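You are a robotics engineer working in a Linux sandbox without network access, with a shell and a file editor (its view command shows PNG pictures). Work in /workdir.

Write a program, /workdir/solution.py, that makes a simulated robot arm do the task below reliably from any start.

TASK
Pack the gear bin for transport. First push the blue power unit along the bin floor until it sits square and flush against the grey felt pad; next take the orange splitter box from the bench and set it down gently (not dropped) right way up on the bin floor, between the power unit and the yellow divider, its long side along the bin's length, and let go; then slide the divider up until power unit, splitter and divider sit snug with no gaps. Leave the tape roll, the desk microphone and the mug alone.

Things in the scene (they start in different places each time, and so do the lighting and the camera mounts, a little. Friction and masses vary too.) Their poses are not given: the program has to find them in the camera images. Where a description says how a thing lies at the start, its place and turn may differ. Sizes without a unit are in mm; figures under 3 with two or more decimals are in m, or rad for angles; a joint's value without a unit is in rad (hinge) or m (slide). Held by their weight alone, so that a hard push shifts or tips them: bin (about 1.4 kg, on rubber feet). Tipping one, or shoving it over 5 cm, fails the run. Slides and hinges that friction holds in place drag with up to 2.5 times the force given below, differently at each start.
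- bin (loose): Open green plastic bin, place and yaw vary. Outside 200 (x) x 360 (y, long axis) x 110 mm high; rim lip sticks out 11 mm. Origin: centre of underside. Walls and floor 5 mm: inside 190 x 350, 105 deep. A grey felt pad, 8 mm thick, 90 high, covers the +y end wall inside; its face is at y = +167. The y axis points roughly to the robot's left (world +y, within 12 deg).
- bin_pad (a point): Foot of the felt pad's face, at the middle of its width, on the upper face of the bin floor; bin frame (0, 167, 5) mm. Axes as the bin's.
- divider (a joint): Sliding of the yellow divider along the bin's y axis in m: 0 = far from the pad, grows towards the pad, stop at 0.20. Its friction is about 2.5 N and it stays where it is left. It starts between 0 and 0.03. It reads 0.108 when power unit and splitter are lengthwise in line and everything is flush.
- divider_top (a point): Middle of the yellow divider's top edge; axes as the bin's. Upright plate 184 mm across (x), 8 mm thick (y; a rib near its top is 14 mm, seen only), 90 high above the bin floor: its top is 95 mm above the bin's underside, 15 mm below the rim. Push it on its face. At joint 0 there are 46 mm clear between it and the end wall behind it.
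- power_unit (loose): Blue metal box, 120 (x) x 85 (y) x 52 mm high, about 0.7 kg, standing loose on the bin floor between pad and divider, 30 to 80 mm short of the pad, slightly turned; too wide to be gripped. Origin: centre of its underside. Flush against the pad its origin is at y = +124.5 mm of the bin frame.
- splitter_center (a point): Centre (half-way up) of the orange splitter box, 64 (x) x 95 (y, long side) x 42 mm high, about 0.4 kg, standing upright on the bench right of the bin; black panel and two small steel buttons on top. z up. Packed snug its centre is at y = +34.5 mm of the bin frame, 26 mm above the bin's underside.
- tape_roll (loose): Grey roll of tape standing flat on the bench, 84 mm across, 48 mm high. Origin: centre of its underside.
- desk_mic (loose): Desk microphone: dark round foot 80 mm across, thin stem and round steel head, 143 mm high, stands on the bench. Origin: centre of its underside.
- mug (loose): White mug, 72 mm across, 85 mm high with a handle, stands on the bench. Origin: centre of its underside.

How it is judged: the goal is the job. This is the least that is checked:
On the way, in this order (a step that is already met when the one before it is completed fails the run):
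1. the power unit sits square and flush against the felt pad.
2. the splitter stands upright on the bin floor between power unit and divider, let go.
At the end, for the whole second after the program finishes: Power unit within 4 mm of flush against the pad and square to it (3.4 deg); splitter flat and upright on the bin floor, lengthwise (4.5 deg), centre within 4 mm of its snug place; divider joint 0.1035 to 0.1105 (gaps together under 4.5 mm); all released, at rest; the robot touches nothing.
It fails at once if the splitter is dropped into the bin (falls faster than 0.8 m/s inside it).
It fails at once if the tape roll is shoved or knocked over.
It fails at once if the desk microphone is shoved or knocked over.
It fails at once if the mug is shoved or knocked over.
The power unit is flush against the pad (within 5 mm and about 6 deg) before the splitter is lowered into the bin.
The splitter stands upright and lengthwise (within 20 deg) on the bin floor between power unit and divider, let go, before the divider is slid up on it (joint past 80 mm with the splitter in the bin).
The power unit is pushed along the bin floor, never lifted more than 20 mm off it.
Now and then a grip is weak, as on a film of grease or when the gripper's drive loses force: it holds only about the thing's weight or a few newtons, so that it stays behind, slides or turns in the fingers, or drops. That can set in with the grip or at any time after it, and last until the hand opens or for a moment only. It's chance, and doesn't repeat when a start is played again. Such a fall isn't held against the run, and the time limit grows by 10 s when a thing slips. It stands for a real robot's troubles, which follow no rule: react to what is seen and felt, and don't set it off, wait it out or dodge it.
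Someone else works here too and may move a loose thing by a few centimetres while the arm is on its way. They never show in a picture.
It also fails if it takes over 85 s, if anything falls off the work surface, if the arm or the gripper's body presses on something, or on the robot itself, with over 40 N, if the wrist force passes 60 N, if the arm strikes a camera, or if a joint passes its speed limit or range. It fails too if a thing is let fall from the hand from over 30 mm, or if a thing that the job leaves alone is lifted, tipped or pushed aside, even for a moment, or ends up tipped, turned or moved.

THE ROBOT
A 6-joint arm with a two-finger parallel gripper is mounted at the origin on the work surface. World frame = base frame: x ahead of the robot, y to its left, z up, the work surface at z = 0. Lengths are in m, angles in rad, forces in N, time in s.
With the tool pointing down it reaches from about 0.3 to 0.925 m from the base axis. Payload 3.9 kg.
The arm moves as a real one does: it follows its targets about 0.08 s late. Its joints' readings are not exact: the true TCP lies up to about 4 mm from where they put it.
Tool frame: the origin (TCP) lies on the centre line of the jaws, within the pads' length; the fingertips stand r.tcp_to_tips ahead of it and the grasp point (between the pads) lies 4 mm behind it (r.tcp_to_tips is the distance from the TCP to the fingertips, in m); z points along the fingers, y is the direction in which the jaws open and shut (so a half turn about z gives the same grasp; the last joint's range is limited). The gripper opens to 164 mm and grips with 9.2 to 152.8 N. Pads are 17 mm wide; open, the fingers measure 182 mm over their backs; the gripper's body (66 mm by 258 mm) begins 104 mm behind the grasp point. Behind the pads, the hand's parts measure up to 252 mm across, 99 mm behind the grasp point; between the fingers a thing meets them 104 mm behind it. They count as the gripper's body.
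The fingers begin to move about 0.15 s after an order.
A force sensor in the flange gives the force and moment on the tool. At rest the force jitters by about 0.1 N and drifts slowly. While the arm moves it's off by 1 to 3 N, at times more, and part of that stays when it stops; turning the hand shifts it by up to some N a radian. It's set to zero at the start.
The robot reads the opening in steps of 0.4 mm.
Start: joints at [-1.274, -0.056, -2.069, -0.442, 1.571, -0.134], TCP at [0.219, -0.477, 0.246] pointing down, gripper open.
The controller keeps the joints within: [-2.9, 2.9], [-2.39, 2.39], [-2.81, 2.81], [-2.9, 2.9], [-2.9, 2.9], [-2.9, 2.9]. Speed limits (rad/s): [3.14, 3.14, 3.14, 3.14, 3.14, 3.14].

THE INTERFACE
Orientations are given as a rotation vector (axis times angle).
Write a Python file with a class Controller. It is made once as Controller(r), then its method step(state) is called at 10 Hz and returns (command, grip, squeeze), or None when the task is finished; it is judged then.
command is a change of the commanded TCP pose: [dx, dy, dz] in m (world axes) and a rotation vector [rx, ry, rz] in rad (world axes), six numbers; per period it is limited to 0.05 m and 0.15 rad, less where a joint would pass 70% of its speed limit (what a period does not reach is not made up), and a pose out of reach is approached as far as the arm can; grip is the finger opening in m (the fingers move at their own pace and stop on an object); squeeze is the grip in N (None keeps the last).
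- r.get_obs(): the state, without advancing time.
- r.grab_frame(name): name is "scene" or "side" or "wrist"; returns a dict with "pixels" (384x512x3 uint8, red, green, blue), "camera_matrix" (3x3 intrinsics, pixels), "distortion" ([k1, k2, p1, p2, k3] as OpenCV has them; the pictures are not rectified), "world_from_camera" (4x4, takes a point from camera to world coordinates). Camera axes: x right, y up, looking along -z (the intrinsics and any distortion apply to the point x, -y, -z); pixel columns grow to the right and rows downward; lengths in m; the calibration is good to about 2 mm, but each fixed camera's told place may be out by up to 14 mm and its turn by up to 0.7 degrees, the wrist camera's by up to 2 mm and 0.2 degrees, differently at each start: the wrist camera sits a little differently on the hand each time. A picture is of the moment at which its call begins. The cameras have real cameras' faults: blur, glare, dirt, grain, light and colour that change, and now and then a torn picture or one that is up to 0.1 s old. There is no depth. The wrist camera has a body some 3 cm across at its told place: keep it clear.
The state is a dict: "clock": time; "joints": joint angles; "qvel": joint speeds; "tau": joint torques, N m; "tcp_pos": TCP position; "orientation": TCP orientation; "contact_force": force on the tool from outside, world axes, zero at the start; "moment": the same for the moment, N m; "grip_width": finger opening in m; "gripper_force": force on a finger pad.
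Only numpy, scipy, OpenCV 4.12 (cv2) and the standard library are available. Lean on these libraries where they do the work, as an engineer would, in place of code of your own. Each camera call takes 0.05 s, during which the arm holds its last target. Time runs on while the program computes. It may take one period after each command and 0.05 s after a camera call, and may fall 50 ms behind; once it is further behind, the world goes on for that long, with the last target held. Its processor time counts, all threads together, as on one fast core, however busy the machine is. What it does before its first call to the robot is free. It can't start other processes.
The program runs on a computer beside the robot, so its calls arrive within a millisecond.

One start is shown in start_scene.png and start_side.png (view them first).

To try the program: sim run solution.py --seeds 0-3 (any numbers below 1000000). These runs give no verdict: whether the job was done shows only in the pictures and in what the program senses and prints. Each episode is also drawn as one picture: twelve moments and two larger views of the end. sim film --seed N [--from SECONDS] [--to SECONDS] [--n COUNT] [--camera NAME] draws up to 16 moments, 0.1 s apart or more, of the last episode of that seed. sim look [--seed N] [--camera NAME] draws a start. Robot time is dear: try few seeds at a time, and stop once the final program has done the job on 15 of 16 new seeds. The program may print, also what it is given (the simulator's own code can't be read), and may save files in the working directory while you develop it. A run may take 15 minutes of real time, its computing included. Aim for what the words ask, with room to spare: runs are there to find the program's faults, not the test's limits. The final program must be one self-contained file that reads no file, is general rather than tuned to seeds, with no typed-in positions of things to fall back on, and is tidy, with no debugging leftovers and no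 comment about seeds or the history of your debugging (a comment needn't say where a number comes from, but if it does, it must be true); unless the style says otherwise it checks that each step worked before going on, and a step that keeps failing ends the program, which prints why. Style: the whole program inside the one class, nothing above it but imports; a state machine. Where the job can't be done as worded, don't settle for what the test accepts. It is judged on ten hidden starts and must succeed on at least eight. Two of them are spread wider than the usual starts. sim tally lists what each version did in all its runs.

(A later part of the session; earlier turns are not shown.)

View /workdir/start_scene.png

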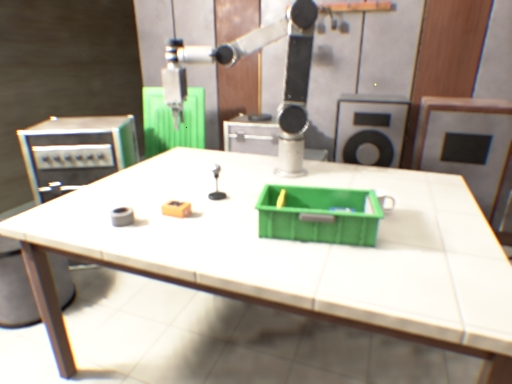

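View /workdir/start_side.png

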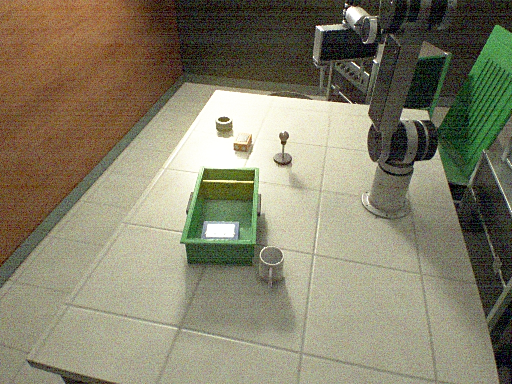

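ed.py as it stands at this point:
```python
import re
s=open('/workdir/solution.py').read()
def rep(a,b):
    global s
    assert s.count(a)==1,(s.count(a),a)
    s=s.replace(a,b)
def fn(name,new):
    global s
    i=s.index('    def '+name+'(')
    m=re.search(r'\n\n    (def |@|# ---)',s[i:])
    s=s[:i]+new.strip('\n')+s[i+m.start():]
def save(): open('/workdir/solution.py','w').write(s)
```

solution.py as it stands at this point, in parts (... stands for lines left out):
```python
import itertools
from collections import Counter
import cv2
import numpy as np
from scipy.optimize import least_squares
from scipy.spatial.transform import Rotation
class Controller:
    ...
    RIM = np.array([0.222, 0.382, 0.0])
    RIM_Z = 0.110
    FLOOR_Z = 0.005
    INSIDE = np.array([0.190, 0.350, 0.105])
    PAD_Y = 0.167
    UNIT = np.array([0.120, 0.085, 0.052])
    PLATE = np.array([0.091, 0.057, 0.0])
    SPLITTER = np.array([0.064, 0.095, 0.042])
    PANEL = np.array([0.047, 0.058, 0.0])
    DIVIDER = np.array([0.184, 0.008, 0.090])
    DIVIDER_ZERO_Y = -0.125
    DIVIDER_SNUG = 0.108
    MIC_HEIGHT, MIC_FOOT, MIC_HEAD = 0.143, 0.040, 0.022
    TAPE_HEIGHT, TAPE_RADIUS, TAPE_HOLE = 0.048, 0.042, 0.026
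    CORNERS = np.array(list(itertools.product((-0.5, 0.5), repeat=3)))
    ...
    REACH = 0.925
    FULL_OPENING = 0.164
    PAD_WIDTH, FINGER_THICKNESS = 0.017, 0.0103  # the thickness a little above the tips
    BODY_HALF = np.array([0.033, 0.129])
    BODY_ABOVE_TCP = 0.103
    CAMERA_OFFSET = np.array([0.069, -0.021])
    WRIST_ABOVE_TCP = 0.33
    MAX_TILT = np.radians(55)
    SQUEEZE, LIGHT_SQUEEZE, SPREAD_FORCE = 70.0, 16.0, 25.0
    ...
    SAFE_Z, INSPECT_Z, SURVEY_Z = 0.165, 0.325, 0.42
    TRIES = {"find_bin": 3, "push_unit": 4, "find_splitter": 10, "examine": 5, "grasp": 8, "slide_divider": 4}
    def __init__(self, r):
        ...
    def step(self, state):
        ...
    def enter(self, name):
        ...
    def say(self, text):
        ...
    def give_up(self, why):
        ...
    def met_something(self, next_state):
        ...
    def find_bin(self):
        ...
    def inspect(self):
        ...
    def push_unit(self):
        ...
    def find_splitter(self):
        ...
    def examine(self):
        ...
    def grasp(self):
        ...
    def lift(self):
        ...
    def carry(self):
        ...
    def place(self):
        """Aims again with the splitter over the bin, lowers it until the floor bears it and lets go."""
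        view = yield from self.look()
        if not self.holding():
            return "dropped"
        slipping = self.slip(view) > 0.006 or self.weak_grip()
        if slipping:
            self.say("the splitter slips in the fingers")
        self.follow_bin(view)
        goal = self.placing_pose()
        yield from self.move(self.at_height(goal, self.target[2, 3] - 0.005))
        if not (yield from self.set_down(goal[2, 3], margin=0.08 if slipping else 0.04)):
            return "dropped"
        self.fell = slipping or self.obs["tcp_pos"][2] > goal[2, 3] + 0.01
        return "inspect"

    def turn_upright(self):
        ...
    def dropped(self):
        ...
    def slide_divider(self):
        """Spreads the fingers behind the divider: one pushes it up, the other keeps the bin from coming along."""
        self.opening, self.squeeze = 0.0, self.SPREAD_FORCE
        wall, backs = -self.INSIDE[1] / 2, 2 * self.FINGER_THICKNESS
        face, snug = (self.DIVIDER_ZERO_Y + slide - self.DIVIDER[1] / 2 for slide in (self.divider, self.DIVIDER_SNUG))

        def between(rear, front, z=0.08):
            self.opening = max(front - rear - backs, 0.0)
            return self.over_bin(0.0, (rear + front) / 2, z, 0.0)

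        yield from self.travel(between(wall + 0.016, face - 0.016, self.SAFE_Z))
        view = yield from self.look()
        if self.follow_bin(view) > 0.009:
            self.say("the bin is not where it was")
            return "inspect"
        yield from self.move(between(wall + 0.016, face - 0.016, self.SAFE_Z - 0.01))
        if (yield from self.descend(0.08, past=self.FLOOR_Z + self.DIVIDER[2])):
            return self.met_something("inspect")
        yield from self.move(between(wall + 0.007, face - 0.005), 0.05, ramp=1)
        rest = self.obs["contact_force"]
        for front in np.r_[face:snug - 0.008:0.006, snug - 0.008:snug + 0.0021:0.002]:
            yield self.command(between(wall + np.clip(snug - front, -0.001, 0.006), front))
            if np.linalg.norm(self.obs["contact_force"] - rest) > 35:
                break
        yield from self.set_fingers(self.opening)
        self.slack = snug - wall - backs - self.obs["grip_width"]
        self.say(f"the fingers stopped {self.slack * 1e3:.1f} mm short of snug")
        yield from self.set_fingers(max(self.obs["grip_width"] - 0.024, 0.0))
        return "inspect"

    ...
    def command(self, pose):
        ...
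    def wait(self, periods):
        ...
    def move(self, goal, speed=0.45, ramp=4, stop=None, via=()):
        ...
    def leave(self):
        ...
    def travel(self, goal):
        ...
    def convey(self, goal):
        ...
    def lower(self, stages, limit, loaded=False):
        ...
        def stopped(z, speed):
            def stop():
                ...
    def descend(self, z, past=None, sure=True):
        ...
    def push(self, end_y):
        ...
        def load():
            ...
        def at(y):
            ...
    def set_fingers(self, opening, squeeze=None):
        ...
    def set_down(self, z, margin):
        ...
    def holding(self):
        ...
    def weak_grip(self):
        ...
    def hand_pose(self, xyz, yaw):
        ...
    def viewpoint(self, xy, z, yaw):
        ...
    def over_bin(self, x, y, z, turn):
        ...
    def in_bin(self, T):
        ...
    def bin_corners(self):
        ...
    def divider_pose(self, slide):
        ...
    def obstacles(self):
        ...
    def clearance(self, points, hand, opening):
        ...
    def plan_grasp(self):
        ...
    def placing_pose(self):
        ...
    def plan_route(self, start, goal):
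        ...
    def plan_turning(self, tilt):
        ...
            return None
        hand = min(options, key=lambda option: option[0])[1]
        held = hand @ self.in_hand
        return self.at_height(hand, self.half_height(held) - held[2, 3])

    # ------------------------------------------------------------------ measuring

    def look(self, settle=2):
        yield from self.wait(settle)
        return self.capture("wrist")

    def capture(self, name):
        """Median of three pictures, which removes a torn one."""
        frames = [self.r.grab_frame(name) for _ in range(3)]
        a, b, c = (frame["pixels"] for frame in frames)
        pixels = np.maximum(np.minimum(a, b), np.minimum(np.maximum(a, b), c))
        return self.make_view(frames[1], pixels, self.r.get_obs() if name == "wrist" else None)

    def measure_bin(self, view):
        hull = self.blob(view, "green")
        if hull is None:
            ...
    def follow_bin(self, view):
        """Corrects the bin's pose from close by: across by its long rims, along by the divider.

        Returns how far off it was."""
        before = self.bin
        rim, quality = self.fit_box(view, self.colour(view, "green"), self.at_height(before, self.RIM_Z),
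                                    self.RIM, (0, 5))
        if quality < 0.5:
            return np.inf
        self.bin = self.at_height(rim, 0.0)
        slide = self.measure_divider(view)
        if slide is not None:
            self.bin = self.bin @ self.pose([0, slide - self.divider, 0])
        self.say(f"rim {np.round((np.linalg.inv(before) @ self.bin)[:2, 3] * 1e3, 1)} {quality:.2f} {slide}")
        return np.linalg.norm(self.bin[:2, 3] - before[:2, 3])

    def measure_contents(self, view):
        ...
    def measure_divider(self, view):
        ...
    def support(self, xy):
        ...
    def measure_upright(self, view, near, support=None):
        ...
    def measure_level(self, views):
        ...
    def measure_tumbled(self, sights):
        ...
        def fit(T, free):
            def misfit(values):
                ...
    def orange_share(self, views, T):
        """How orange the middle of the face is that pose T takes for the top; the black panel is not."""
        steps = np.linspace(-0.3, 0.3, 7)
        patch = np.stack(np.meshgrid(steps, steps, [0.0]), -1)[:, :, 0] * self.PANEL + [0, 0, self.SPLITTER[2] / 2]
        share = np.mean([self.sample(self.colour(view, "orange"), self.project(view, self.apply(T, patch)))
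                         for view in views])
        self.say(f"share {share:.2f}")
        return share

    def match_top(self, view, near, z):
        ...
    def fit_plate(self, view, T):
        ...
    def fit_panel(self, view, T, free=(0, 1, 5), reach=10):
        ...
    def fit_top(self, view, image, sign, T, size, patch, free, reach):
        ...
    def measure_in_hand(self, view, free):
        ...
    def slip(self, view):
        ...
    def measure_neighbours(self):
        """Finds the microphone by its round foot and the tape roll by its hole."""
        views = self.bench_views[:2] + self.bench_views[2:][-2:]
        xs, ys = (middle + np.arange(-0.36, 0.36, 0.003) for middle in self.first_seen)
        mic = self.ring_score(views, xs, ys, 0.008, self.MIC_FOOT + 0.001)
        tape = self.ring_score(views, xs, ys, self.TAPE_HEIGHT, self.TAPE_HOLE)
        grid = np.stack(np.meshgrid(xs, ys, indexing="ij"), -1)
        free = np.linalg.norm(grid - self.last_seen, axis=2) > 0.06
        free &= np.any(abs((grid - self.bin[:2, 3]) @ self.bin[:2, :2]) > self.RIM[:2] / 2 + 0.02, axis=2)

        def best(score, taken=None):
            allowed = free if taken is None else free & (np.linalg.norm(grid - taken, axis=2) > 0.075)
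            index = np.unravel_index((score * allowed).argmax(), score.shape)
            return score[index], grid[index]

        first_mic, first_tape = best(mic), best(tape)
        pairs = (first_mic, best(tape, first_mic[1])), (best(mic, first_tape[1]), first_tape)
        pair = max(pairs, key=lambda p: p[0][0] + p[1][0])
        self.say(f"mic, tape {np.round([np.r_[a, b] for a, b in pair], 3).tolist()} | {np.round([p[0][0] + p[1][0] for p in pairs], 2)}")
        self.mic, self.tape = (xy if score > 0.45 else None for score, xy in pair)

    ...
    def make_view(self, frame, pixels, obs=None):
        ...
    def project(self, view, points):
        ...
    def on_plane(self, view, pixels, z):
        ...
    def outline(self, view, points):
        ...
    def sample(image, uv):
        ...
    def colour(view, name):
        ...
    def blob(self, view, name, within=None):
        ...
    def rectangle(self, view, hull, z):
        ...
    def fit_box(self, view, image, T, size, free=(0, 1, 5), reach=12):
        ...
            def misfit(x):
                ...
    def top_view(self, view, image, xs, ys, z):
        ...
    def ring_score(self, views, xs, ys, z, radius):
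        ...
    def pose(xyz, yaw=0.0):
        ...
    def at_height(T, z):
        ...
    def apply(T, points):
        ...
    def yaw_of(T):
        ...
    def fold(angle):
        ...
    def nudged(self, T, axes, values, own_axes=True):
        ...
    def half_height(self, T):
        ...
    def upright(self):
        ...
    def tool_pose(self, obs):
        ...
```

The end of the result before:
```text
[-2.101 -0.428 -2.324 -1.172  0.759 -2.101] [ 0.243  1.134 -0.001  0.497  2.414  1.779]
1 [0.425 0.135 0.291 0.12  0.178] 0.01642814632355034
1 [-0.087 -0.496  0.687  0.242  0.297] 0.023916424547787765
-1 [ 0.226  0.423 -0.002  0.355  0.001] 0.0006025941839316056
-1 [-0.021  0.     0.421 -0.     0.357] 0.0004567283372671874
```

```bash
cd /workdir; python3 - <<'E'
from ed import *
import ed,re
for key in('f"rim ','f"costs ','f"share ','f"slip ','f"mic, tape '):
    ed.s,n=re.subn(r'\n *self\.say\('+re.escape(key)+r'.*','',ed.s);assert n==1,key
fn('look','''
    def look(self, settle=2):
        """A wrist view with the arm at rest. A target that the arm has not reached is given up for where it is."""
        yield from self.wait(settle)
        view = self.capture("wrist")
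        if np.linalg.norm(view["tool"][:3, 3] - self.target[:3, 3]) > 0.004:
            self.target = view["tool"].copy()
        return view
''')
rep('''        self.follow_bin(view)
        goal''','''        unsure = self.follow_bin(view) > 0.009 or slipping
        goal''')
rep("margin=0.08 if slipping else 0.04","margin=0.09 if unsure else 0.04")
rep("self.fell = slipping or self.obs","self.fell = unsure or self.obs")
rep('''            self.bin = self.bin @ self.pose([0, slide - self.divider, 0])
''','''            self.bin = self.bin @ self.pose([0, slide - self.divider, 0])
        self.unit = self.bin @ np.linalg.inv(before) @ self.unit
''')
rep('''        share = np.mean([self.sample(self.colour(view, "orange"), self.project(view, self.apply(T, patch)))
                         for view in views])
        return share
''','''        return np.mean([self.sample(self.colour(view, "orange"), self.project(view, self.apply(T, patch)))
                        for view in views])
''')
save()
E
sed -n 60,900p solution.py | head -430
```

```bash
cd /workdir; sed -n 490,1000p solution.py
```

```text
        self.held_width = self.release_opening = self.in_hand = self.as_gripped = None
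        self.bench_views = []
        self.visits = Counter()
        self.enter("find_bin")

    def step(self, state):
        self.obs = state
        while self.state is not None:
            try:
                return next(self.running)
            except StopIteration as result:
                self.enter(result.value)
        return None

    def enter(self, name):
        self.visits[name] += 1
        if self.visits[name] > self.TRIES.get(name, 20):
            name = self.give_up(f"'{name}' keeps failing")
        self.state = name
        if name is not None:
            self.running = getattr(self, name)()

    def say(self, text):
        print(f"{self.obs['clock']:5.1f} s {self.state}: {text}")

    def give_up(self, why):
        self.say(f"giving up: {why}")
        return None

    def met_something(self, next_state):
        self.say("the hand met something on the way down")
        return next_state

    # ------------------------------------------------------------------ states

    def find_bin(self):
        """Rough place of the bin: the patch ahead of the robot that the fixed cameras see as greenest."""
        yield from self.wait(1)
        xs, ys = np.arange(0.15, 1.0, 0.01), np.arange(-1.0, 1.0, 0.01)
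        views = [self.capture(name) for name in ("scene", "side")]
        green = np.mean([self.top_view(v, self.colour(v, "green"), xs, ys, 0.07)[0] for v in views], axis=0)
        green = cv2.GaussianBlur(green, (0, 0), sigmaX=10, sigmaY=7) * (np.hypot(*np.meshgrid(ys, xs)) < self.REACH)
        if green.max() < 0.15:
            self.say("no green bin in sight")
            return "find_bin"
        row, column = np.unravel_index(green.argmax(), green.shape)
        self.bin = self.pose([xs[row], ys[column], 0])
        return "inspect"

    def inspect(self):
        """Measures everything in the bin from above and chooses what to do next."""
        for attempt in range(4):
            yield from self.travel(self.viewpoint(self.bin[:2, 3], self.INSPECT_Z + 0.04 * attempt,
                                                  self.yaw_of(self.bin)))
            view = yield from self.look()
            if self.measure_bin(view) and (self.measure_contents(view) or self.fell):
                break
        else:
            return self.give_up("cannot make out the bin, the power unit and the divider")
        _, unit_y, unit_turn = self.in_bin(self.unit)
        gap = self.PAD_Y - self.UNIT[1] / 2 - unit_y
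        self.say(f"power unit {gap * 1e3:.1f} mm from the pad, turned {np.degrees(unit_turn):.1f} deg; "
                 f"divider at {self.divider * 1e3:.1f} mm")
        flush = gap < (0.0028 if self.visits["push_unit"] < 2 else 0.004) and abs(unit_turn) < np.radians(2.5)
        orange = self.blob(view, "orange", self.bin_corners()) if self.visits["lift"] else None
        if orange is None:
            return "find_splitter" if flush else "push_unit"

        self.last_seen = self.rectangle(view, orange, 0.04)[0][:2, 3]
        self.splitter = self.measure_upright(view, self.last_seen)
        if self.splitter is None:
            return "examine"
        x, y, turn = self.in_bin(self.splitter)
        self.say(f"splitter at ({x * 1e3:.1f}, {y * 1e3:.1f}) mm, turned {np.degrees(turn):.1f} deg")
        if self.slack < 0.0015 and self.divider > self.DIVIDER_SNUG - 0.005:
            if not flush or abs(turn) > np.radians(4):
                return self.give_up("the divider is home, but the things in front of it are not square")
            self.say("packed")
            return None
        between = self.DIVIDER_ZERO_Y + self.divider + self.SPLITTER[1] / 2 < y < unit_y - 0.085
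        leeway = 1 if self.visits["place"] < 3 and self.obs["clock"] < 55 else 2.5
        in_line = abs(x) < 0.0035 * leeway and abs(turn) < np.radians(4) * leeway
        if (between and in_line) or self.visits["slide_divider"]:
            return "slide_divider"
        return "examine" if self.fell else "grasp"

    def push_unit(self):
        """Pushes the power unit home with both fingers, spread so that they square it."""
        self.opening = 0.072
        x, y, turn = self.in_bin(self.unit)
        start = y - self.UNIT[1] / 2 - 0.06 * abs(np.sin(turn)) - 0.026
        yield from self.travel(self.over_bin(x, start, self.SAFE_Z, np.pi / 2))
        view = yield from self.look()
        seen, quality = self.fit_plate(view, self.unit)
        if quality < 0.6 or np.linalg.norm(seen[:2, 3] - self.unit[:2, 3]) > 0.009:
            self.say("the power unit is not where it was")
            return "inspect"
        if (yield from self.descend(0.028, past=self.FLOOR_Z + self.UNIT[2])):
            return self.met_something("inspect")
        yield from self.push(self.PAD_Y - self.UNIT[1] - self.PAD_WIDTH / 2)
        return "inspect"

    def find_splitter(self):
        """Finds the splitter, beginning right of the bin, and the microphone and the tape roll around it."""
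        self.opening = self.FULL_OPENING
        spots = [self.apply(self.bin, [x, y, 0])[:2] for x, y in ((0, -0.4), (0.2, -0.3), (-0.2, -0.3))]
        if self.last_seen is not None:
            spots.insert(0, self.last_seen)
        for _ in range(7):
            if not spots:
                break
            spot = spots.pop(0)
            yield from self.travel(self.viewpoint(spot, self.SURVEY_Z, 0.0))
            view = yield from self.look()
            self.bench_views.append(view)
            orange = self.blob(view, "orange", self.CORNERS * [0.7, 0.7, 0] + [*spot, 0.03])
            if orange is None:
                continue
            self.last_seen = self.rectangle(view, orange, 0.03)[0][:2, 3]
            if np.linalg.norm(self.last_seen - spot) > 0.04:
                spots.insert(0, self.last_seen)
                continue
            if self.first_seen is None:
                self.first_seen = self.last_seen
            self.measure_neighbours()
            self.splitter = self.measure_upright(view, self.last_seen)
            return "examine" if self.splitter is None or self.fell else "grasp"
        self.say("the splitter is not in sight")
        self.last_seen = None
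        return "inspect"

    def examine(self):
        """Works out from three sides how a splitter lies that has fallen or does not look upright."""
        self.opening = self.FULL_OPENING
        sights = []
        for offset in ((0.09, 0.07), (-0.09, 0.07), (0.0, -0.07)):
            yield from self.travel(self.viewpoint(self.last_seen + offset, self.INSPECT_Z, 0.0))
            view = yield from self.look()
            orange = self.blob(view, "orange", self.CORNERS * [0.2, 0.2, 0.12] + [*self.last_seen, 0.06])
            if orange is not None:
                sights.append((view, orange))
        if len(sights) < 2:
            return "find_splitter"
        self.splitter = self.measure_level([view for view, _ in sights])
        if self.splitter is None:
            self.splitter = self.measure_tumbled(sights)
        self.last_seen = self.splitter[:2, 3]
        self.say(f"the splitter's top leans {np.degrees(np.arccos(self.splitter[2, 2])):.0f} deg, "
                 f"its centre is {self.splitter[2, 3] * 1e3:.0f} mm up")
        if self.splitter[2, 2] > 0.7 and self.orange_share([view for view, _ in sights], self.splitter) > 0.6:
            return self.give_up("the splitter lies upside down")
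        self.fell = False
        return "grasp"

    def grasp(self):
        """Takes the splitter from above; an upright one after a last look from close by."""
        plan = self.plan_grasp()
        if plan is None:
            return self.give_up("no room for the hand at the splitter")
        offset, self.held_width, opening = plan
        goal = self.splitter @ offset
        yield from self.leave()
        self.opening = opening
        yield from self.move(self.at_height(goal, max(self.SAFE_Z, goal[2, 3] + 0.075)))
        if (yield from self.descend(goal[2, 3] + 0.075)):
            return self.met_something("find_splitter")
        if self.upright():
            view = yield from self.look()
            seen, quality = self.fit_panel(view, self.splitter, reach=14)
            goal = seen @ offset
            if (quality < 0.5 or np.linalg.norm(seen[:2, 3] - self.splitter[:2, 3]) > 0.011
                    or min(self.clearance(self.obstacles(), goal, opening)) <= 0):
                self.say("the splitter is not where it was")
                return "find_splitter"
            self.splitter = seen
            yield from self.move(self.at_height(goal, self.target[2, 3] - 0.005))
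        top = self.splitter[2, 3] + self.half_height(self.splitter)
        if (yield from self.descend(goal[2, 3], past=top, sure=self.upright() and top < 0.05)):
            self.fell = True
            return self.met_something("find_splitter")
        self.release_opening = min(opening, self.held_width + 0.014)
        yield from self.set_fingers(0.0, self.SQUEEZE)
        if abs(self.obs["grip_width"] - self.held_width) > 0.005:
            self.say(f"the fingers closed to {self.obs['grip_width'] * 1e3:.0f} mm")
            yield from self.set_fingers(opening)
            self.fell = True
            return "find_splitter"
        self.in_hand = np.linalg.inv(self.tool_pose(self.obs)) @ self.splitter
        self.in_hand[1, 3] = 0.0
        self.as_gripped = None
        if self.upright():
            view = yield from self.look(0)
            in_hand = self.measure_in_hand(view, (0, 1, 5))
            if in_hand is not None:
                self.in_hand = in_hand
                self.as_gripped = self.measure_in_hand(view, (0, 1, 2, 5))
        return "lift"

    def lift(self):
        """Lifts the splitter in two stages; if the grip weakens or it slips, puts it back and takes it anew."""
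        rest = self.target[2, 3]
        for z, speed, allowed in ((rest + 0.02, 0.1, 0.004), (max(self.RIM_Z, rest) + 0.03, 0.3, 0.006)):
            slipping = yield from self.move(self.at_height(self.target, z), speed, ramp=3, stop=self.weak_grip)
            if slipping:
                yield from self.wait(2)
            else:
                slipping = self.slip((yield from self.look(1))) > allowed or self.weak_grip()
            if not self.holding():
                return "dropped"
            if slipping:
                self.say("the splitter slips in the fingers")
                if not (yield from self.set_down(rest, margin=0.06)):
                    return "dropped"
                return "grasp" if self.upright() else "examine"
        return "carry" if self.upright() else "turn_upright"

    def carry(self):
        """Brings the splitter over its place."""
        return "place" if (yield from self.convey(self.placing_pose())) else "dropped"

    def place(self):
        """Aims again with the splitter over the bin, lowers it until the floor bears it and lets go."""
        view = yield from self.look()
        if not self.holding():
            return "dropped"
        slipping = self.slip(view) > 0.006 or self.weak_grip()
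        if slipping:
            self.say("the splitter slips in the fingers")
        unsure = self.follow_bin(view) > 0.009 or slipping
        goal = self.placing_pose()
        yield from self.move(self.at_height(goal, self.target[2, 3] - 0.005))
        if not (yield from self.set_down(goal[2, 3], margin=0.09 if unsure else 0.04)):
            return "dropped"
        self.fell = unsure or self.obs["tcp_pos"][2] > goal[2, 3] + 0.01
        return "inspect"

    def turn_upright(self):
        """Sets a tipped splitter down on the open bench, the hand tilted so that it settles on its underside."""
        if abs(self.in_hand[2, 2]) < 0.7:
            view = yield from self.look(0)
            if self.in_hand[0, 2] < 0:
                self.in_hand = self.in_hand @ np.diag([1.0, -1, -1, 1])
            if self.orange_share([view], view["tool"] @ self.in_hand) > 0.6:
                self.in_hand = self.in_hand @ np.diag([1.0, -1, -1, 1])
        top = self.in_hand[:3, 2]
        tilt = np.clip(np.arctan2(top[0], -top[2]), -self.MAX_TILT, self.MAX_TILT) if abs(top[1]) < 0.7 else 0.0
        goal = self.plan_turning(tilt)
        if goal is None:
            return self.give_up("no room on the bench to turn the splitter upright")
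        if not (yield from self.convey(self.hand_pose(goal[:3, 3], np.arctan2(goal[1, 3], goal[0, 3])))):
            return "dropped"
        yield from self.move(self.at_height(goal, self.target[2, 3]))
        yield from self.wait(2)
        if not (yield from self.set_down(goal[2, 3], margin=0.04)):
            return "dropped"
        self.last_seen = goal[:2, 3]
        return "find_splitter"

    def dropped(self):
        """Takes the hand away and has everything looked at again."""
        self.say("the splitter fell out of the hand")
        self.fell, self.last_seen = True, self.obs["tcp_pos"][:2]
        yield from self.leave()
        self.opening = self.FULL_OPENING
        return "inspect"

    def slide_divider(self):
        """Spreads the fingers behind the divider: one pushes it up, the other keeps the bin from coming along."""
        self.opening, self.squeeze = 0.0, self.SPREAD_FORCE
        wall, backs = -self.INSIDE[1] / 2, 2 * self.FINGER_THICKNESS
        face, snug = (self.DIVIDER_ZERO_Y + slide - self.DIVIDER[1] / 2 for slide in (self.divider, self.DIVIDER_SNUG))

        def between(rear, front, z=0.08):
            self.opening = max(front - rear - backs, 0.0)
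            return self.over_bin(0.0, (rear + front) / 2, z, 0.0)

        yield from self.travel(between(wall + 0.016, face - 0.016, self.SAFE_Z))
        view = yield from self.look()
        if self.follow_bin(view) > 0.009:
            self.say("the bin is not where it was")
            return "inspect"
        yield from self.move(between(wall + 0.016, face - 0.016, self.SAFE_Z - 0.01))
        if (yield from self.descend(0.08, past=self.FLOOR_Z + self.DIVIDER[2])):
            return self.met_something("inspect")
        yield from self.move(between(wall + 0.007, face - 0.005), 0.05, ramp=1)
        rest = self.obs["contact_force"]
        for front in np.r_[face:snug - 0.008:0.006, snug - 0.008:snug + 0.0021:0.002]:
            yield self.command(between(wall + np.clip(snug - front, -0.001, 0.006), front))
            if np.linalg.norm(self.obs["contact_force"] - rest) > 35:
                break
        yield from self.set_fingers(self.opening)
        self.slack = snug - wall - backs - self.obs["grip_width"]
        self.say(f"the fingers stopped {self.slack * 1e3:.1f} mm short of snug")
        yield from self.set_fingers(max(self.obs["grip_width"] - 0.024, 0.0))
        return "inspect"

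    # ------------------------------------------------------------------ motion

    def command(self, pose):
        turn = Rotation.from_matrix(pose[:3, :3] @ self.target[:3, :3].T).as_rotvec()
        change = np.r_[pose[:3, 3] - self.target[:3, 3], turn]
        self.target = pose.copy()
        return change, self.opening, self.squeeze

    def wait(self, periods):
        for _ in range(periods):
            yield self.command(self.target)

    def move(self, goal, speed=0.45, ramp=4, stop=None, via=()):
        """Moves to `goal`, speeding up and slowing down over `ramp` periods. True if `stop` ended it."""
        start = self.target.copy()
        path = np.array([start[:3, 3], *via, goal[:3, 3]])
        covered = np.r_[0, np.cumsum(np.linalg.norm(np.diff(path, axis=0), axis=1))]
        turn = Rotation.from_matrix(goal[:3, :3] @ start[:3, :3].T).as_rotvec()
        periods = max(covered[-1] / (0.1 * speed), np.linalg.norm(turn) / 0.14)
        for n in itertools.count(1):
            rates = np.minimum(np.minimum(np.arange(1, n + 1), np.arange(n, 0, -1)) / ramp, 1.0)
            if rates.sum() >= periods:
                break
        for share in np.cumsum(rates) / rates.sum():
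            pose = self.pose([np.interp(share * covered[-1], covered, axis) for axis in path.T])
            pose[:3, :3] = Rotation.from_rotvec(share * turn).as_matrix() @ start[:3, :3]
            yield self.command(pose)
            if stop is not None and stop():
                return True
        return False

    def leave(self):
        """Goes straight up until the hand is above everything."""
        if self.target[2, 3] < self.SAFE_Z - 0.001:
            yield from self.move(self.at_height(self.target, self.SAFE_Z), ramp=3)

    def travel(self, goal):
        """Goes to a pose above everything, with the fingers kept as they are while the hand is low."""
        opening, self.opening = self.opening, self.obs["grip_width"]
        yield from self.leave()
        self.opening = opening
        yield from self.move(goal)

    def convey(self, goal):
        """Carries the splitter to above `goal`. True if it is still in the hand."""
        route = self.plan_route(self.target[:2, 3], goal[:2, 3])
        near_mic = self.mic is None or np.linalg.norm(route - self.mic, axis=1).min() < 0.11
        hang = self.half_height(self.in_hand) + self.in_hand[2, 3]
        z = max((self.MIC_HEIGHT if near_mic else self.RIM_Z) + hang + 0.026, self.target[2, 3])
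        for pose, via in ((self.target, ()), (goal, np.c_[route, np.full(len(route), z)])):
            if (yield from self.move(self.at_height(pose, z), 0.35, 3, lambda: not self.holding(), via)):
                return False
        return True

    def lower(self, stages, limit, loaded=False):
        """Goes down through (height, speed) stages. True if the hand met something or lost its load.

        Braking also shows as force, so a touch felt at speed only counts if a slow second try confirms it."""
        rest, creep = self.obs["contact_force"][2], 0.012

        def stopped(z, speed):
            def stop():
                return self.obs["contact_force"][2] - rest > limit + 20 * speed or (loaded and not self.holding())

            if not (yield from self.move(self.at_height(self.target, z), speed, 3 if speed > 0.1 else 1, stop)):
                return False
            yield self.command(self.at_height(self.target, self.obs["tcp_pos"][2]))
            return True

        for z, speed in stages:
            while z < self.target[2, 3] - 1e-4:
                if (yield from stopped(z, speed)):
                    if speed <= creep or (yield from stopped(self.target[2, 3] - 0.004, creep)):
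                        return True
        return False

    def descend(self, z, past=None, sure=True):
        """Lowers the empty hand to z, slowly while the fingertips pass the top of what they could land on."""
        if past is None:
            return (yield from self.lower([(z, 0.25)], 7.0))
        level, doubt = past + self.r.tcp_to_tips, 0.005 if sure else 0.015
        return (yield from self.lower([(level + doubt, 0.25), (max(level - 0.006, z), 0.025),
                                       (z, 0.09 if sure else 0.025)], 7.0))

    def push(self, end_y):
        """Pushes along the bin until the load rises near `end_y`, where the TCP should end, and backs off."""
        along = self.bin[:3, 1]
        yield from self.wait(1)
        rest, loads = self.obs["contact_force"], []

        def load():
            loads.append((rest - self.obs["contact_force"]) @ along)
            return loads[-1]

        def at(y):
            return self.pose((y - self.in_bin(self.target)[1]) * along) @ self.target

        if self.in_bin(self.target)[1] < end_y - 0.008:
            yield from self.move(at(end_y - 0.007), 0.08, ramp=2, stop=lambda: load() > 22)
        yield from self.wait(1)
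        load()
        limit = max(loads[-4:]) + 4.0
        yield from self.move(at(end_y + 0.005), 0.012, ramp=1, stop=lambda: load() > limit)
        yield from self.wait(1)
        self.say(f"stopped with {load():.0f} N, {(self.in_bin(self.target)[1] - end_y) * 1e3:+.1f} mm "
                 f"from the expected place")
        yield from self.move(at(self.in_bin(self.target)[1] - 0.008), 0.05, ramp=1)

    def set_fingers(self, opening, squeeze=None):
        """Orders an opening and waits until the fingers stand still."""
        self.opening, self.squeeze = opening, squeeze or self.squeeze
        yield from self.wait(2)
        for _ in range(20):
            before = self.obs["grip_width"]
            yield from self.wait(1)
            if abs(self.obs["grip_width"] - before) < 0.0005:
                break

    def set_down(self, z, margin):
        """Lowers the splitter until it is borne, which should be at TCP height z, and lets go. False if it fell.

        The last `margin` is done slowly and with a light grip, so that a splitter that hangs low or askew yields."""
        if not (yield from self.lower([(z + margin, 0.25)], 6.0, loaded=True)):
            self.squeeze = self.LIGHT_SQUEEZE
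            yield from self.lower([(z + 0.005, 0.045), (z - 0.008, 0.012)], 3.5, loaded=True)
        if not self.holding():
            return False
        self.say(f"set down {(self.target[2, 3] - z) * 1e3:+.1f} mm from the expected height")
        yield from self.set_fingers(self.release_opening)
        return True

    def holding(self):
        return self.obs["grip_width"] > self.held_width - 0.006
```

```text
    def weak_grip(self):
        return self.obs["gripper_force"] < 0.5 * self.squeeze or not self.holding()

    # ------------------------------------------------------------------ planning

    def hand_pose(self, xyz, yaw):
        return self.pose(xyz, yaw) @ np.diag([1.0, -1, -1, 1])

    def viewpoint(self, xy, z, yaw):
        """Hand pose from which xy is in the middle of the part of the wrist picture that the hand leaves free."""
        pose = self.hand_pose([*xy, z], yaw)
        pose[:2, 3] -= pose[:2, :2] @ self.CAMERA_OFFSET
        radius = np.linalg.norm(pose[:2, 3])
        pose[:2, 3] *= np.clip(radius, 0.31, self.REACH - 0.13) / radius
        return pose

    def over_bin(self, x, y, z, turn):
        return self.hand_pose(self.apply(self.bin, [x, y, z]), self.yaw_of(self.bin) + turn)

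    def in_bin(self, T):
        local = np.linalg.inv(self.bin) @ T
        return local[0, 3], local[1, 3], self.fold(self.yaw_of(local))

    def bin_corners(self):
        return self.apply(self.bin, self.CORNERS * self.INSIDE + [0, 0, self.RIM_Z - self.INSIDE[2] / 2])

    def divider_pose(self, slide):
        return self.bin @ self.pose([0, self.DIVIDER_ZERO_Y + slide, self.FLOOR_Z + self.DIVIDER[2] / 2])

    def obstacles(self):
        """Points on the upper edges of everything the hand has to keep clear of."""
        t = np.linspace(-0.5, 0.5, 90)
        loop = np.vstack([np.c_[t, 0 * t + s, 0 * t + 0.5] for s in (-0.5, 0.5)])
        loop = np.vstack([loop, loop[:, [1, 0, 2]]])
        rim = self.bin @ self.pose([0, 0, self.RIM_Z])
        points = [self.apply(rim, loop * self.RIM), self.apply(rim, loop * self.INSIDE * [1, 1, 0]),
                  *(self.apply(self.unit, loop * self.UNIT * [share, share, 1]) for share in (1.0, 0.7, 0.4)),
                  self.apply(self.divider_pose(self.divider), loop * self.DIVIDER)]
        circle = np.c_[np.cos(2 * np.pi * t), np.sin(2 * np.pi * t)]
        for centre, radius, top in ((self.mic, self.MIC_HEAD, self.MIC_HEIGHT), (self.mic, self.MIC_FOOT, 0.015),
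                                    (self.tape, self.TAPE_RADIUS, self.TAPE_HEIGHT)):
            if centre is not None:
                points += [np.c_[centre + share * radius * circle, 0 * t + top] for share in (1.0, 0.5)]
        return np.vstack(points)

    def clearance(self, points, hand, opening):
        """Room that the fingers and the body have on their way straight down to `hand`."""
        local = abs((points[:, :2] - hand[:2, 3]) @ hand[:2, :2])
        finger = abs(local - [0, (opening + self.FINGER_THICKNESS) / 2])
        finger -= [self.PAD_WIDTH / 2 + 0.002, self.FINGER_THICKNESS / 2]
        under_tips = hand[2, 3] - self.r.tcp_to_tips - points[:, 2]
        under_body = hand[2, 3] + self.BODY_ABOVE_TCP - points[:, 2]
        return [np.linalg.norm(np.maximum(np.c_[beside, under], 0), axis=1).min(initial=0.1)
                for beside, under in ((finger, under_tips), (local - self.BODY_HALF, under_body))]

    def plan_grasp(self):
        """The roomiest grasp: (hand pose in the splitter's frame, width held, opening), or None."""
        points, centre = self.obstacles(), self.splitter[:3, 3]
        points = points[np.linalg.norm(points[:, :2] - centre[:2], axis=1) < 0.2]
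        bearing = np.arctan2(centre[1], centre[0])
        options = []
        for axis, slide, rise, margin in itertools.product(
                range(3), (0, -0.007, 0.007, -0.014, 0.014), (0.001, 0.011), (0.014, 0.009, 0.005)):
            jaws = self.splitter[:3, axis]
            if abs(jaws[2]) > 0.45:
                continue
            handy = bearing - 0.35 if axis == 0 else bearing / 2
            yaw = handy + self.fold(np.arctan2(jaws[1], jaws[0]) + np.pi / 2 - handy)
            hand = self.hand_pose(centre + [0, 0, rise], yaw) @ self.pose([slide, 0, 0])
            opening = abs(hand[:3, 1] @ self.splitter[:3, :3]) @ self.SPLITTER + 2 * margin
            fingers, body = self.clearance(points, hand, opening)
            room = min(fingers, body)
            score = (2 * min(room, 0.012) + 0.3 * min(body, 0.03) + 0.8 * margin
                     - 0.4 * abs(slide) - 1.5 * rise - 0.05 * abs(jaws[2]) - (0.0, 0.002, 0.03)[axis])
            if room > 0.002:
                options.append((score, room, np.linalg.inv(self.splitter) @ hand, self.SPLITTER[axis], opening))
        if not options:
            return None
        _, room, *plan = max(options, key=lambda option: option[0])
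        self.say(f"gripping across {plan[1] * 1e3:.0f} mm with {room * 1e3:.0f} mm of room")
        return plan

    def placing_pose(self):
        """Hand pose that stands the splitter on the bin's centre line, a little short of the power unit."""
        ends_held = self.held_width > self.SPLITTER[0]
        gap = 0.024 if ends_held else 0.014
        y = self.in_bin(self.unit)[1] - self.UNIT[1] / 2 - gap - self.SPLITTER[1] / 2
        centre = self.apply(self.bin, [0, y, self.FLOOR_Z + self.SPLITTER[2] / 2])
        yaw = self.yaw_of(self.bin) - (0 if ends_held else np.pi / 2)
        yaw -= self.in_bin(self.hand_pose(centre, yaw) @ self.in_hand)[2]
        return self.hand_pose(centre, yaw) @ self.pose(-self.in_hand[:3, 3])

    def plan_route(self, start, goal):
        """A short curve for the splitter that stays away from above the microphone, the tape roll and the bin's edges."""
        t = np.linspace(0, 1, 32)[:, None]
        steps = np.array(list(itertools.product(np.linspace(-0.36, 0.36, 9), (-0.1, 0.0, 0.1))))
        steps *= min(np.linalg.norm(goal - start) / 0.3, 1.0)
        early, late = (3 * t * (1 - t) * weight * steps[:, None] for weight in (1 - t, t))
        curves = (start + t * (goal - start) + early[:, None] + late[None]).reshape(-1, len(t), 2)
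        x, y = np.moveaxis((curves - self.bin[:2, 3]) @ self.bin[:2, :2], -1, 0)
        over_bin = (abs(x) < self.RIM[0] / 2 + 0.045) & (abs(y) < self.RIM[1] / 2 + 0.045)
        over_floor = (abs(x) < 0.055) & (y > self.DIVIDER_ZERO_Y + self.divider + 0.05)
        radius = np.linalg.norm(curves, axis=2)
        cost = 1 + 3.0 * (over_bin & ~over_floor) + 20.0 * ((y > 0.06) | (radius < 0.34) | (radius > self.REACH - 0.12))
        for centre, weight in ((self.mic, 30), (self.tape, 20)):
            if centre is not None:
                cost += weight * np.maximum(1 - np.linalg.norm(curves - centre, axis=2) / 0.13, 0)
        lengths = np.linalg.norm(np.diff(curves, axis=1), axis=2)
        return curves[(lengths * (cost[:, 1:] + cost[:, :-1])).sum(1).argmin()]

    def plan_turning(self, tilt):
        """Hand pose, tilted about its jaws, that sets the splitter on a free spot near where it first stood."""
        points, tilted = self.obstacles()[:, :2], np.eye(4)
        tilted[:3, :3] = Rotation.from_euler("y", tilt).as_matrix()
        reach = self.WRIST_ABOVE_TCP * abs(np.sin(tilt))
        options = []
        for dx, dy in itertools.product(np.linspace(-0.18, 0.18, 9), repeat=2):
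            spot = self.first_seen + [dx, dy]
            radius, distances = np.linalg.norm(spot), points - spot
            if not 0.42 < radius < 0.72 or np.linalg.norm(distances, axis=1).min() < 0.11:
                continue
            for turn in np.radians(np.arange(-105, 106, 15)):
                hand = self.hand_pose([*spot, 0], np.arctan2(spot[1], spot[0]) + turn)
                lean = -np.copysign(1, tilt) * hand[:2, 0]
                # Leaning towards the base would bring the wrist down to the bench.
                if reach * (lean @ spot) < -1e-6 or np.linalg.norm(spot + reach * lean) > self.REACH - 0.15:
                    continue
                along, across = distances @ lean, distances @ hand[:2, 1]
                if not np.any((along > -0.05) & (along < reach + 0.05) & (abs(across) < self.BODY_HALF[1] + 0.025)):
                    options.append((np.hypot(dx, dy) + 0.03 * abs(turn), hand @ tilted))
        if not options:
            return None
        hand = min(options, key=lambda option: option[0])[1]
        held = hand @ self.in_hand
        return self.at_height(hand, self.half_height(held) - held[2, 3])

    # ------------------------------------------------------------------ measuring

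    def look(self, settle=2):
        """A wrist view with the arm at rest. A target that the arm has not reached is given up for where it is."""
        yield from self.wait(settle)
        view = self.capture("wrist")
        if np.linalg.norm(view["tool"][:3, 3] - self.target[:3, 3]) > 0.004:
            self.target = view["tool"].copy()
        return view

    def capture(self, name):
        """Median of three pictures, which removes a torn one."""
        frames = [self.r.grab_frame(name) for _ in range(3)]
        a, b, c = (frame["pixels"] for frame in frames)
        pixels = np.maximum(np.minimum(a, b), np.minimum(np.maximum(a, b), c))
        return self.make_view(frames[1], pixels, self.r.get_obs() if name == "wrist" else None)

    def measure_bin(self, view):
        hull = self.blob(view, "green")
        if hull is None:
            return False
        rim, size = self.rectangle(view, hull, self.RIM_Z)
        whole = np.all(abs(size - self.RIM[:2]) < 0.025)
        quality = 0.0
        if whole:
            rim, quality = self.fit_box(view, self.colour(view, "green"), rim, self.RIM)
        self.bin = self.pose([*rim[:2, 3], 0], self.yaw_of(rim) if whole else self.yaw_of(self.bin))
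        return quality > 0.7

    def follow_bin(self, view):
        """Corrects the bin's pose from close by: across by its long rims, along by the divider.

        Returns how far off it was."""
        before = self.bin
        rim, quality = self.fit_box(view, self.colour(view, "green"), self.at_height(before, self.RIM_Z),
                                    self.RIM, (0, 5))
        if quality < 0.5:
            return np.inf
        self.bin = self.at_height(rim, 0.0)
        slide = self.measure_divider(view)
        if slide is not None:
            self.bin = self.bin @ self.pose([0, slide - self.divider, 0])
        self.unit = self.bin @ np.linalg.inv(before) @ self.unit
        return np.linalg.norm(self.bin[:2, 3] - before[:2, 3])

    def measure_contents(self, view):
        """Measures the power unit and the divider. False if one of them cannot be made out."""
        blue = self.blob(view, "blue", self.bin_corners())
        if blue is None:
            return False
        unit = self.rectangle(view, blue, 0.045)[0]
        unit = self.pose([*unit[:2, 3], self.FLOOR_Z + self.UNIT[2] / 2], self.fold(self.yaw_of(unit) + np.pi / 2))
        unit, quality = self.fit_plate(view, unit)
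        slide = self.measure_divider(view)
        if quality < 0.55 or slide is None:
            return False
        self.unit, self.divider = unit, slide
        return True

    def measure_divider(self, view):
        """The divider's slide, from the back edge of its top on either side of the rib, or None."""
        xs, ys = np.r_[-0.085:-0.04:0.003, 0.04:0.085:0.003], np.arange(-0.145, 0.085, 0.0005)
        grid = np.stack(np.meshgrid(xs, ys, [self.FLOOR_Z + self.DIVIDER[2]], indexing="ij"), -1)[:, :, 0]
        uv = self.project(view, self.apply(self.bin, grid))
        hidden = self.sample(view["clear"], uv) == 0
        red, yellow = (np.ma.median(np.ma.array(self.sample(image, uv), mask=hidden), axis=0)
                       for image in (view["rgb"][..., 0].copy(), self.colour(view, "yellow")))
        strength = (red * yellow).filled(0)
        top = np.argmax(strength > 0.6 * strength.max())
        near = slice(max(top - 16, 0), top + 10)
        if yellow.filled(0).max() < 0.5 or np.ma.is_masked(red[near]):
            return None
        rise = np.gradient(red[near].data)
        rise = np.maximum(rise - 0.5 * rise.max(), 1e-9)
        return rise @ ys[near] / rise.sum() + self.DIVIDER[1] / 2 - self.DIVIDER_ZERO_Y

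    def support(self, xy):
        """Height of the bench or the bin's floor at xy."""
        inside = np.all(abs((xy - self.bin[:2, 3]) @ self.bin[:2, :2]) < self.INSIDE[:2] / 2)
        return self.FLOOR_Z if inside else 0.0

    def measure_upright(self, view, near, support=None):
        """The splitter's pose if it stands upright near the given place, else None."""
        support = self.support(near) if support is None else support
        guess = self.match_top(view, near, support + self.SPLITTER[2])
        pose, quality = self.fit_panel(view, self.at_height(guess, support + self.SPLITTER[2] / 2), reach=4)
        return pose if quality > 0.6 else None

    def measure_level(self, views):
        """The splitter's pose if two views agree that it stands upright at the height of something that can bear it."""
        options = []
        for support in (self.support(self.last_seen), self.FLOOR_Z + self.UNIT[2], self.RIM_Z - 0.005):
            poses = [T for T in (self.measure_upright(view, self.last_seen, support) for view in views) if T is not None]
            options += [(np.linalg.norm(a[:2, 3] - b[:2, 3]), a) for a, b in itertools.combinations(poses, 2)]
            apart, pose = min(options, key=lambda option: option[0], default=(np.inf, None))
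            if apart < 0.004:
                return pose
        return None

    def measure_tumbled(self, sights):
        """The box pose whose outlines best match the orange ones in several views, its z axis not pointing down."""
        angles = np.linspace(0, 2 * np.pi, 24, endpoint=False)
        directions = np.array([np.cos(angles), np.sin(angles)])
        extents = np.concatenate([(hull[:, 0] @ directions).max(0) for _, hull in sights])

        def fit(T, free):
            def misfit(values):
                corners = self.apply(self.nudged(T, free, values, own_axes=False), self.CORNERS * self.SPLITTER)
                excess = np.concatenate([(self.project(v, corners) @ directions).max(0) for v, _ in sights]) - extents
                # A part of the box may be hidden, so an outline that is too small counts for less.
                return np.where(excess > 0, np.log1p(abs(excess)), excess)

            result = least_squares(misfit, np.zeros(len(free)), loss="soft_l1", x_scale="jac", max_nfev=12, ftol=1e-2)
            return result.cost, self.nudged(T, free, result.x, own_axes=False)

        resting = []
        for axis, support, yaw in itertools.product(
                range(3), (self.support(self.last_seen), self.FLOOR_Z + self.UNIT[2]), np.radians([0, 60, 120])):
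            T = self.pose([*self.last_seen, support + self.SPLITTER[axis] / 2], yaw)
            T[:3, :3] = np.roll(T[:3, :3], axis - 2, axis=1)
            resting.append(fit(T, (0, 1, 5)))
        resting.sort(key=lambda result: result[0])
        leaning = [fit(self.nudged(T, (axis,), [angle]), range(6))
                   for _, T in resting[:6:2] for axis in (3, 4) for angle in (-0.5, 0.5)]
        T = min([resting[0], *((2 * cost + 10, T) for cost, T in leaning)], key=lambda result: result[0])[1]
        return T if T[2, 2] >= 0 else T @ np.diag([1.0, -1, -1, 1])

    def orange_share(self, views, T):
        """How orange the middle of the face is that pose T takes for the top; the black panel is not."""
        steps = np.linspace(-0.3, 0.3, 7)
        patch = np.stack(np.meshgrid(steps, steps, [0.0]), -1)[:, :, 0] * self.PANEL + [0, 0, self.SPLITTER[2] / 2]
        return np.mean([self.sample(self.colour(view, "orange"), self.project(view, self.apply(T, patch)))
                        for view in views])

    def match_top(self, view, near, z):
        """Searches round `near` for the splitter's top, an orange frame round the panel, lying at height z."""
        steps = np.arange(-0.12, 0.1201, 0.002)
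        flat = self.top_view(view, self.colour(view, "orange"), near[0] + steps, near[1] + steps, z)[0]
        border = 28
        grid = np.stack(np.meshgrid(steps, steps, indexing="ij"), -1)[border:-border, border:-border]
        best = (-1.0, None)
        for yaw in np.radians(np.arange(-90, 90, 5)):
            local = abs(grid @ self.pose([0, 0, 0], yaw)[:2, :2])
            frame = np.all(local < self.SPLITTER[:2] / 2, axis=2) & np.any(local > self.PANEL[:2] / 2, axis=2)
            _, score, _, (j, i) = cv2.minMaxLoc(cv2.matchTemplate(flat, np.float32(frame), cv2.TM_CCORR))
            score /= frame.sum()
            if score > best[0]:
                best = score, self.pose([*(near + 0.002 * (np.array([i, j]) - border)), z], yaw)
        return best[1]

    def fit_plate(self, view, T):
        """Refines the power unit's pose on the bright plate on its top."""
        return self.fit_top(view, view["rgb"][..., 1], 1, T, self.UNIT, self.PLATE, (0, 1, 5), 10)

    def fit_panel(self, view, T, free=(0, 1, 5), reach=10):
        """Refines the splitter's pose on the black panel on its top."""
        warmth = 2 * view["rgb"][..., 0] - view["rgb"][..., 2]
        return self.fit_top(view, warmth, -1, T, self.SPLITTER, self.PANEL, free, reach)

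    def fit_top(self, view, image, sign, T, size, patch, free, reach):
        """Fits a patch in the middle of a box's top that is brighter (sign 1) or darker (-1) than the rest."""
        top = self.pose([0, 0, size[2] / 2])
        face = self.outline(view, self.apply(T @ top, self.CORNERS * size * [1, 1, 0]))
        values = image[cv2.fillConvexPoly(np.zeros_like(view["clear"]), face, 1) & view["clear"] > 0]
        if len(values) < 100:
            return T, 0.0
        image = image * np.float32(1.5 * sign / max(np.percentile(values, 90), 30))
        fitted, quality = self.fit_box(view, image, T @ top, patch, free, reach)
        return fitted @ np.linalg.inv(top), quality

    def measure_in_hand(self, view, free):
        """The splitter's pose in the tool frame, or None if its panel cannot be made out there."""
        pose, quality = self.fit_panel(view, view["tool"] @ self.in_hand, free)
        return np.linalg.inv(view["tool"]) @ pose if quality > 0.55 else None

    def slip(self, view):
        """How far the splitter has moved in the hand since it was gripped; 0 if the pictures could never tell."""
        if self.as_gripped is None:
            return 0.0
        now = self.measure_in_hand(view, (0, 1, 2, 5))
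        return np.inf if now is None else np.linalg.norm(now[:3, 3] - self.as_gripped[:3, 3])

    def measure_neighbours(self):
        """Finds the microphone by its round foot and the tape roll by its hole."""
        views = self.bench_views[:2] + self.bench_views[2:][-2:]
        xs, ys = (middle + np.arange(-0.36, 0.36, 0.003) for middle in self.first_seen)
        mic = self.ring_score(views, xs, ys, 0.008, self.MIC_FOOT + 0.001)
        tape = self.ring_score(views, xs, ys, self.TAPE_HEIGHT, self.TAPE_HOLE)
        grid = np.stack(np.meshgrid(xs, ys, indexing="ij"), -1)
        free = np.linalg.norm(grid - self.last_seen, axis=2) > 0.06
        free &= np.any(abs((grid - self.bin[:2, 3]) @ self.bin[:2, :2]) > self.RIM[:2] / 2 + 0.02, axis=2)

        def best(score, taken=None):
            allowed = free if taken is None else free & (np.linalg.norm(grid - taken, axis=2) > 0.075)
            index = np.unravel_index((score * allowed).argmax(), score.shape)
            return score[index], grid[index]

        first_mic, first_tape = best(mic), best(tape)
        pairs = (first_mic, best(tape, first_mic[1])), (best(mic, first_tape[1]), first_tape)
        pair = max(pairs, key=lambda p: p[0][0] + p[1][0])
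        self.mic, self.tape = (xy if score > 0.45 else None for score, xy in pair)

    # ------------------------------------------------------------------ pictures

    def make_view(self, frame, pixels, obs=None):
        view = {"K": frame["camera_matrix"], "dist": frame["distortion"],
                "T": frame["world_from_camera"] @ np.diag([1.0, -1, -1, 1])}
        view["inv"] = np.linalg.inv(view["T"])
        clear = np.zeros(pixels.shape[:2], np.uint8)
        clear[3:-3, 3:-3] = 1
        if obs is not None:
            tool = view["tool"] = self.tool_pose(obs)
            edge = self.project(view, self.apply(tool, [[0.032, -0.02, -0.108]]))[0, 1]
            clear[int(edge) - 2:] = 0
            for side in (-1, 1):
                y = side * (obs["grip_width"] / 2 + 0.005)
                finger = self.CORNERS * [0.028, 0.018, 0.115] + [0, y, -0.046]
                cv2.fillConvexPoly(clear, self.outline(view, self.apply(tool, finger)), 0)
        view["clear"] = clear
        rgb = cv2.GaussianBlur(pixels.astype(np.float32), (0, 0), 0.8)
        sample = rgb[::6, ::6][clear[::6, ::6] > 0]
        pale = sample[sample.min(1) >= np.percentile(sample.min(1), 75)]
        white = np.median(pale, axis=0)
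        view["rgb"] = rgb * (white.mean() / white).astype(np.float32)
        return view

    def project(self, view, points):
        p = self.apply(view["inv"], points)
        xy = p[..., :2] / np.maximum(p[..., 2:], 1e-3)
        x, y = xy[..., 0], xy[..., 1]
        k1, k2, p1, p2, k3 = view["dist"]
        r2 = np.minimum(x * x + y * y, 1.0)
        radial = 1 + r2 * (k1 + r2 * (k2 + r2 * k3))
        u = x * radial + 2 * p1 * x * y + p2 * (r2 + 2 * x * x)
        v = y * radial + 2 * p2 * x * y + p1 * (r2 + 2 * y * y)
        K = view["K"]
        return np.stack([K[0, 0] * u + K[0, 2], K[1, 1] * v + K[1, 2]], -1)

    def on_plane(self, view, pixels, z):
        xy = cv2.undistortPoints(np.float64(pixels).reshape(-1, 1, 2), view["K"], view["dist"])[:, 0]
        rays = np.c_[xy, np.ones(len(xy))] @ view["T"][:3, :3].T
        eye = view["T"][:3, 3]
        return eye + rays * ((z - eye[2]) / rays[:, 2:])

    def outline(self, view, points):
        return cv2.convexHull(np.int32(np.round(np.clip(self.project(view, points), -5000, 5000))))

    @staticmethod
    def sample(image, uv):
        uv = np.float32(uv)
        return cv2.remap(image, uv[..., 0], uv[..., 1], cv2.INTER_LINEAR)

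    @staticmethod
    def colour(view, name):
        """How much each pixel has the named colour: 0 = not at all, 1 = fully."""
        if name not in view:
            r, g, b = cv2.split(view["rgb"])
            if name == "green":
                excess = (g - np.maximum(r, b)) / 0.30
            elif name == "blue":
                excess = np.minimum(b - r, 2 * (b - g) + 0.1 * g) / 0.46
            elif name == "yellow":
                excess = np.minimum(np.minimum(r, g) - b, 1.2 * r - 0.7 * g) / 0.36
            else:
                overexposed = np.clip((r - 230) / 20, 0, 1)
                excess = np.minimum.reduce([r - g, 1.5 * (r - b) - 0.2 * r, 3 * r - 4 * g + b])
                excess *= (1 + overexposed) / 0.34
            view[name] = np.clip(excess / (np.maximum(np.maximum(r, g), b) + 12), 0, 1)
        return view[name]

    def blob(self, view, name, within=None):
        mask = np.uint8(self.colour(view, name) > 0.55) & view["clear"]
        if within is not None:
            mask &= cv2.fillConvexPoly(np.zeros_like(mask), self.outline(view, within), 1)
        mask = cv2.morphologyEx(mask, cv2.MORPH_OPEN, np.ones((2, 2), np.uint8))
        joined = cv2.morphologyEx(mask, cv2.MORPH_CLOSE, np.ones((9, 9), np.uint8))
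        contours = cv2.findContours(joined, cv2.RETR_EXTERNAL, cv2.CHAIN_APPROX_NONE)[0]
        solid = [c for c in contours if cv2.contourArea(c) > 150 and min(cv2.minAreaRect(c)[1]) > 10]
        return cv2.convexHull(max(solid, key=cv2.contourArea)) if solid else None

    def rectangle(self, view, hull, z):
        points = self.on_plane(view, hull, z)[:, :2]
        (x, y), (a, b), angle = cv2.minAreaRect(np.float32(points))
        yaw = np.radians(angle) + (np.pi / 2 if a > b else 0)
        return self.pose([x, y, z], self.fold(yaw)), np.array(sorted((a, b)))

    def fit_box(self, view, image, T, size, free=(0, 1, 5), reach=12):
        """Moves a box, along the axes in `free` (x y z, turns about x y z), until its outline lies on the colour's edge."""
        corners = np.unique(self.CORNERS * size, axis=0)
        for span in (reach, 6, 4):
            order = cv2.convexHull(np.float32(self.project(view, self.apply(T, corners))), returnPoints=False)[:, 0]
            a, b = corners[order], corners[np.roll(order, -1)]
            points, ahead = [], []
            for p, q in zip(a, b):
                length = np.linalg.norm(np.diff(self.project(view, self.apply(T, [p, q])), axis=0))
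                t = np.linspace(0.08, 0.92, int(np.clip(length / 3, 1, 40)))[:, None]
                points.append(p + t * (q - p))
                ahead.append(p + (t + 0.01) * (q - p))
            points = np.vstack(points)
            uv = self.project(view, self.apply(T, points))
            along = self.project(view, self.apply(T, np.vstack(ahead))) - uv
            normal = along[:, ::-1] * [1, -1] / (np.linalg.norm(along, axis=1, keepdims=True) + 1e-12)
            offsets = np.arange(-span - 1.5, span + 2, 0.5)
            lines = uv[:, None] + offsets[:, None] * normal[:, None]
            profile = self.sample(image, lines)
            seen = self.sample(view["clear"], lines)
            drop = (profile[:, :-6] - profile[:, 6:]) * seen[:, :-6] * seen[:, 6:]
            offsets = offsets[3:-3]
            peak = offsets[drop.argmax(1)]
            weight = np.maximum(drop - 0.5 * drop.max(1, keepdims=True), 0) * (abs(offsets - peak[:, None]) <= 3)
            shift = (weight * offsets).sum(1) / (weight.sum(1) + 1e-9)
            visible = seen[:, len(offsets) // 2 - 3:len(offsets) // 2 + 10].all(1)
            good = visible & (drop.max(1) > 0.25)
            if good.sum() < 12:
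                return T, 0.0
            edge = uv + shift[:, None] * normal

            def misfit(x):
                at = self.project(view, self.apply(self.nudged(T, free, x[:-1]), points[good]))
                return np.r_[((edge[good] - at) * normal[good]).sum(1) - x[-1], 20 * x[:-1], 0.7 * x[-1]]

            fit = least_squares(misfit, np.zeros(len(free) + 1), loss="soft_l1", f_scale=0.5,
                                x_scale="jac", max_nfev=8, ftol=1e-3)
            T = self.nudged(T, free, fit.x[:-1])
        return T, (abs(fit.fun[:good.sum()]) < 1.5).sum() / visible.sum()

    def top_view(self, view, image, xs, ys, z):
        grid = np.stack([*np.meshgrid(xs, ys, indexing="ij"), np.full((len(xs), len(ys)), z)], -1)
        uv = self.project(view, grid)
        return self.sample(image, uv), self.sample(view["clear"], uv)

    def ring_score(self, views, xs, ys, z, radius):
        """For each grid point, how much of a level circle round it shows as an edge that is dark inside."""
        cells = radius / (xs[1] - xs[0])
        i, j = np.mgrid[-int(cells) - 3:int(cells) + 4, -int(cells) - 3:int(cells) + 4]
        ring = np.exp(-(np.hypot(i, j) - cells) ** 2 / 1.4)
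        ring /= ring.sum()
        edges = np.zeros((3, len(xs), len(ys)), np.float32)
        for view in views:
            flat, clear = self.top_view(view, np.log(view["rgb"].mean(2) + 15), xs, ys, z)
            clear = cv2.erode(clear, np.ones((3, 3), np.uint8))
            gx, gy = (cv2.Sobel(flat, cv2.CV_32F, *order, scale=1 / 8) for order in ((0, 1), (1, 0)))
            length = np.hypot(gx, gy) + 0.03
            edges += clear * np.array([gx / length, gy / length, np.ones_like(gx)])
        kernels = ring * np.cos(np.arctan2(j, i)), ring * np.sin(np.arctan2(j, i)), ring
        along_x, along_y, in_sight = (cv2.filter2D(image, -1, kernel, borderType=cv2.BORDER_CONSTANT)
                                      for image, kernel in zip(edges, kernels))
        return (along_x + along_y) / np.maximum(in_sight, 1.0)

    # ------------------------------------------------------------------ geometry

    @staticmethod
    def pose(xyz, yaw=0.0):
        c, s = np.cos(yaw), np.sin(yaw)
        return np.array([[c, -s, 0, xyz[0]], [s, c, 0, xyz[1]], [0, 0, 1, xyz[2]], [0, 0, 0, 1.0]])

    @staticmethod
    def at_height(T, z):
        T = T.copy()
        T[2, 3] = z
        return T

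    @staticmethod
    def apply(T, points):
        return np.asarray(points) @ T[:3, :3].T + T[:3, 3]

    @staticmethod
    def yaw_of(T):
        return np.arctan2(T[1, 0], T[0, 0])

    @staticmethod
    def fold(angle):
        return (angle + np.pi / 2) % np.pi - np.pi / 2

    def nudged(self, T, axes, values, own_axes=True):
```

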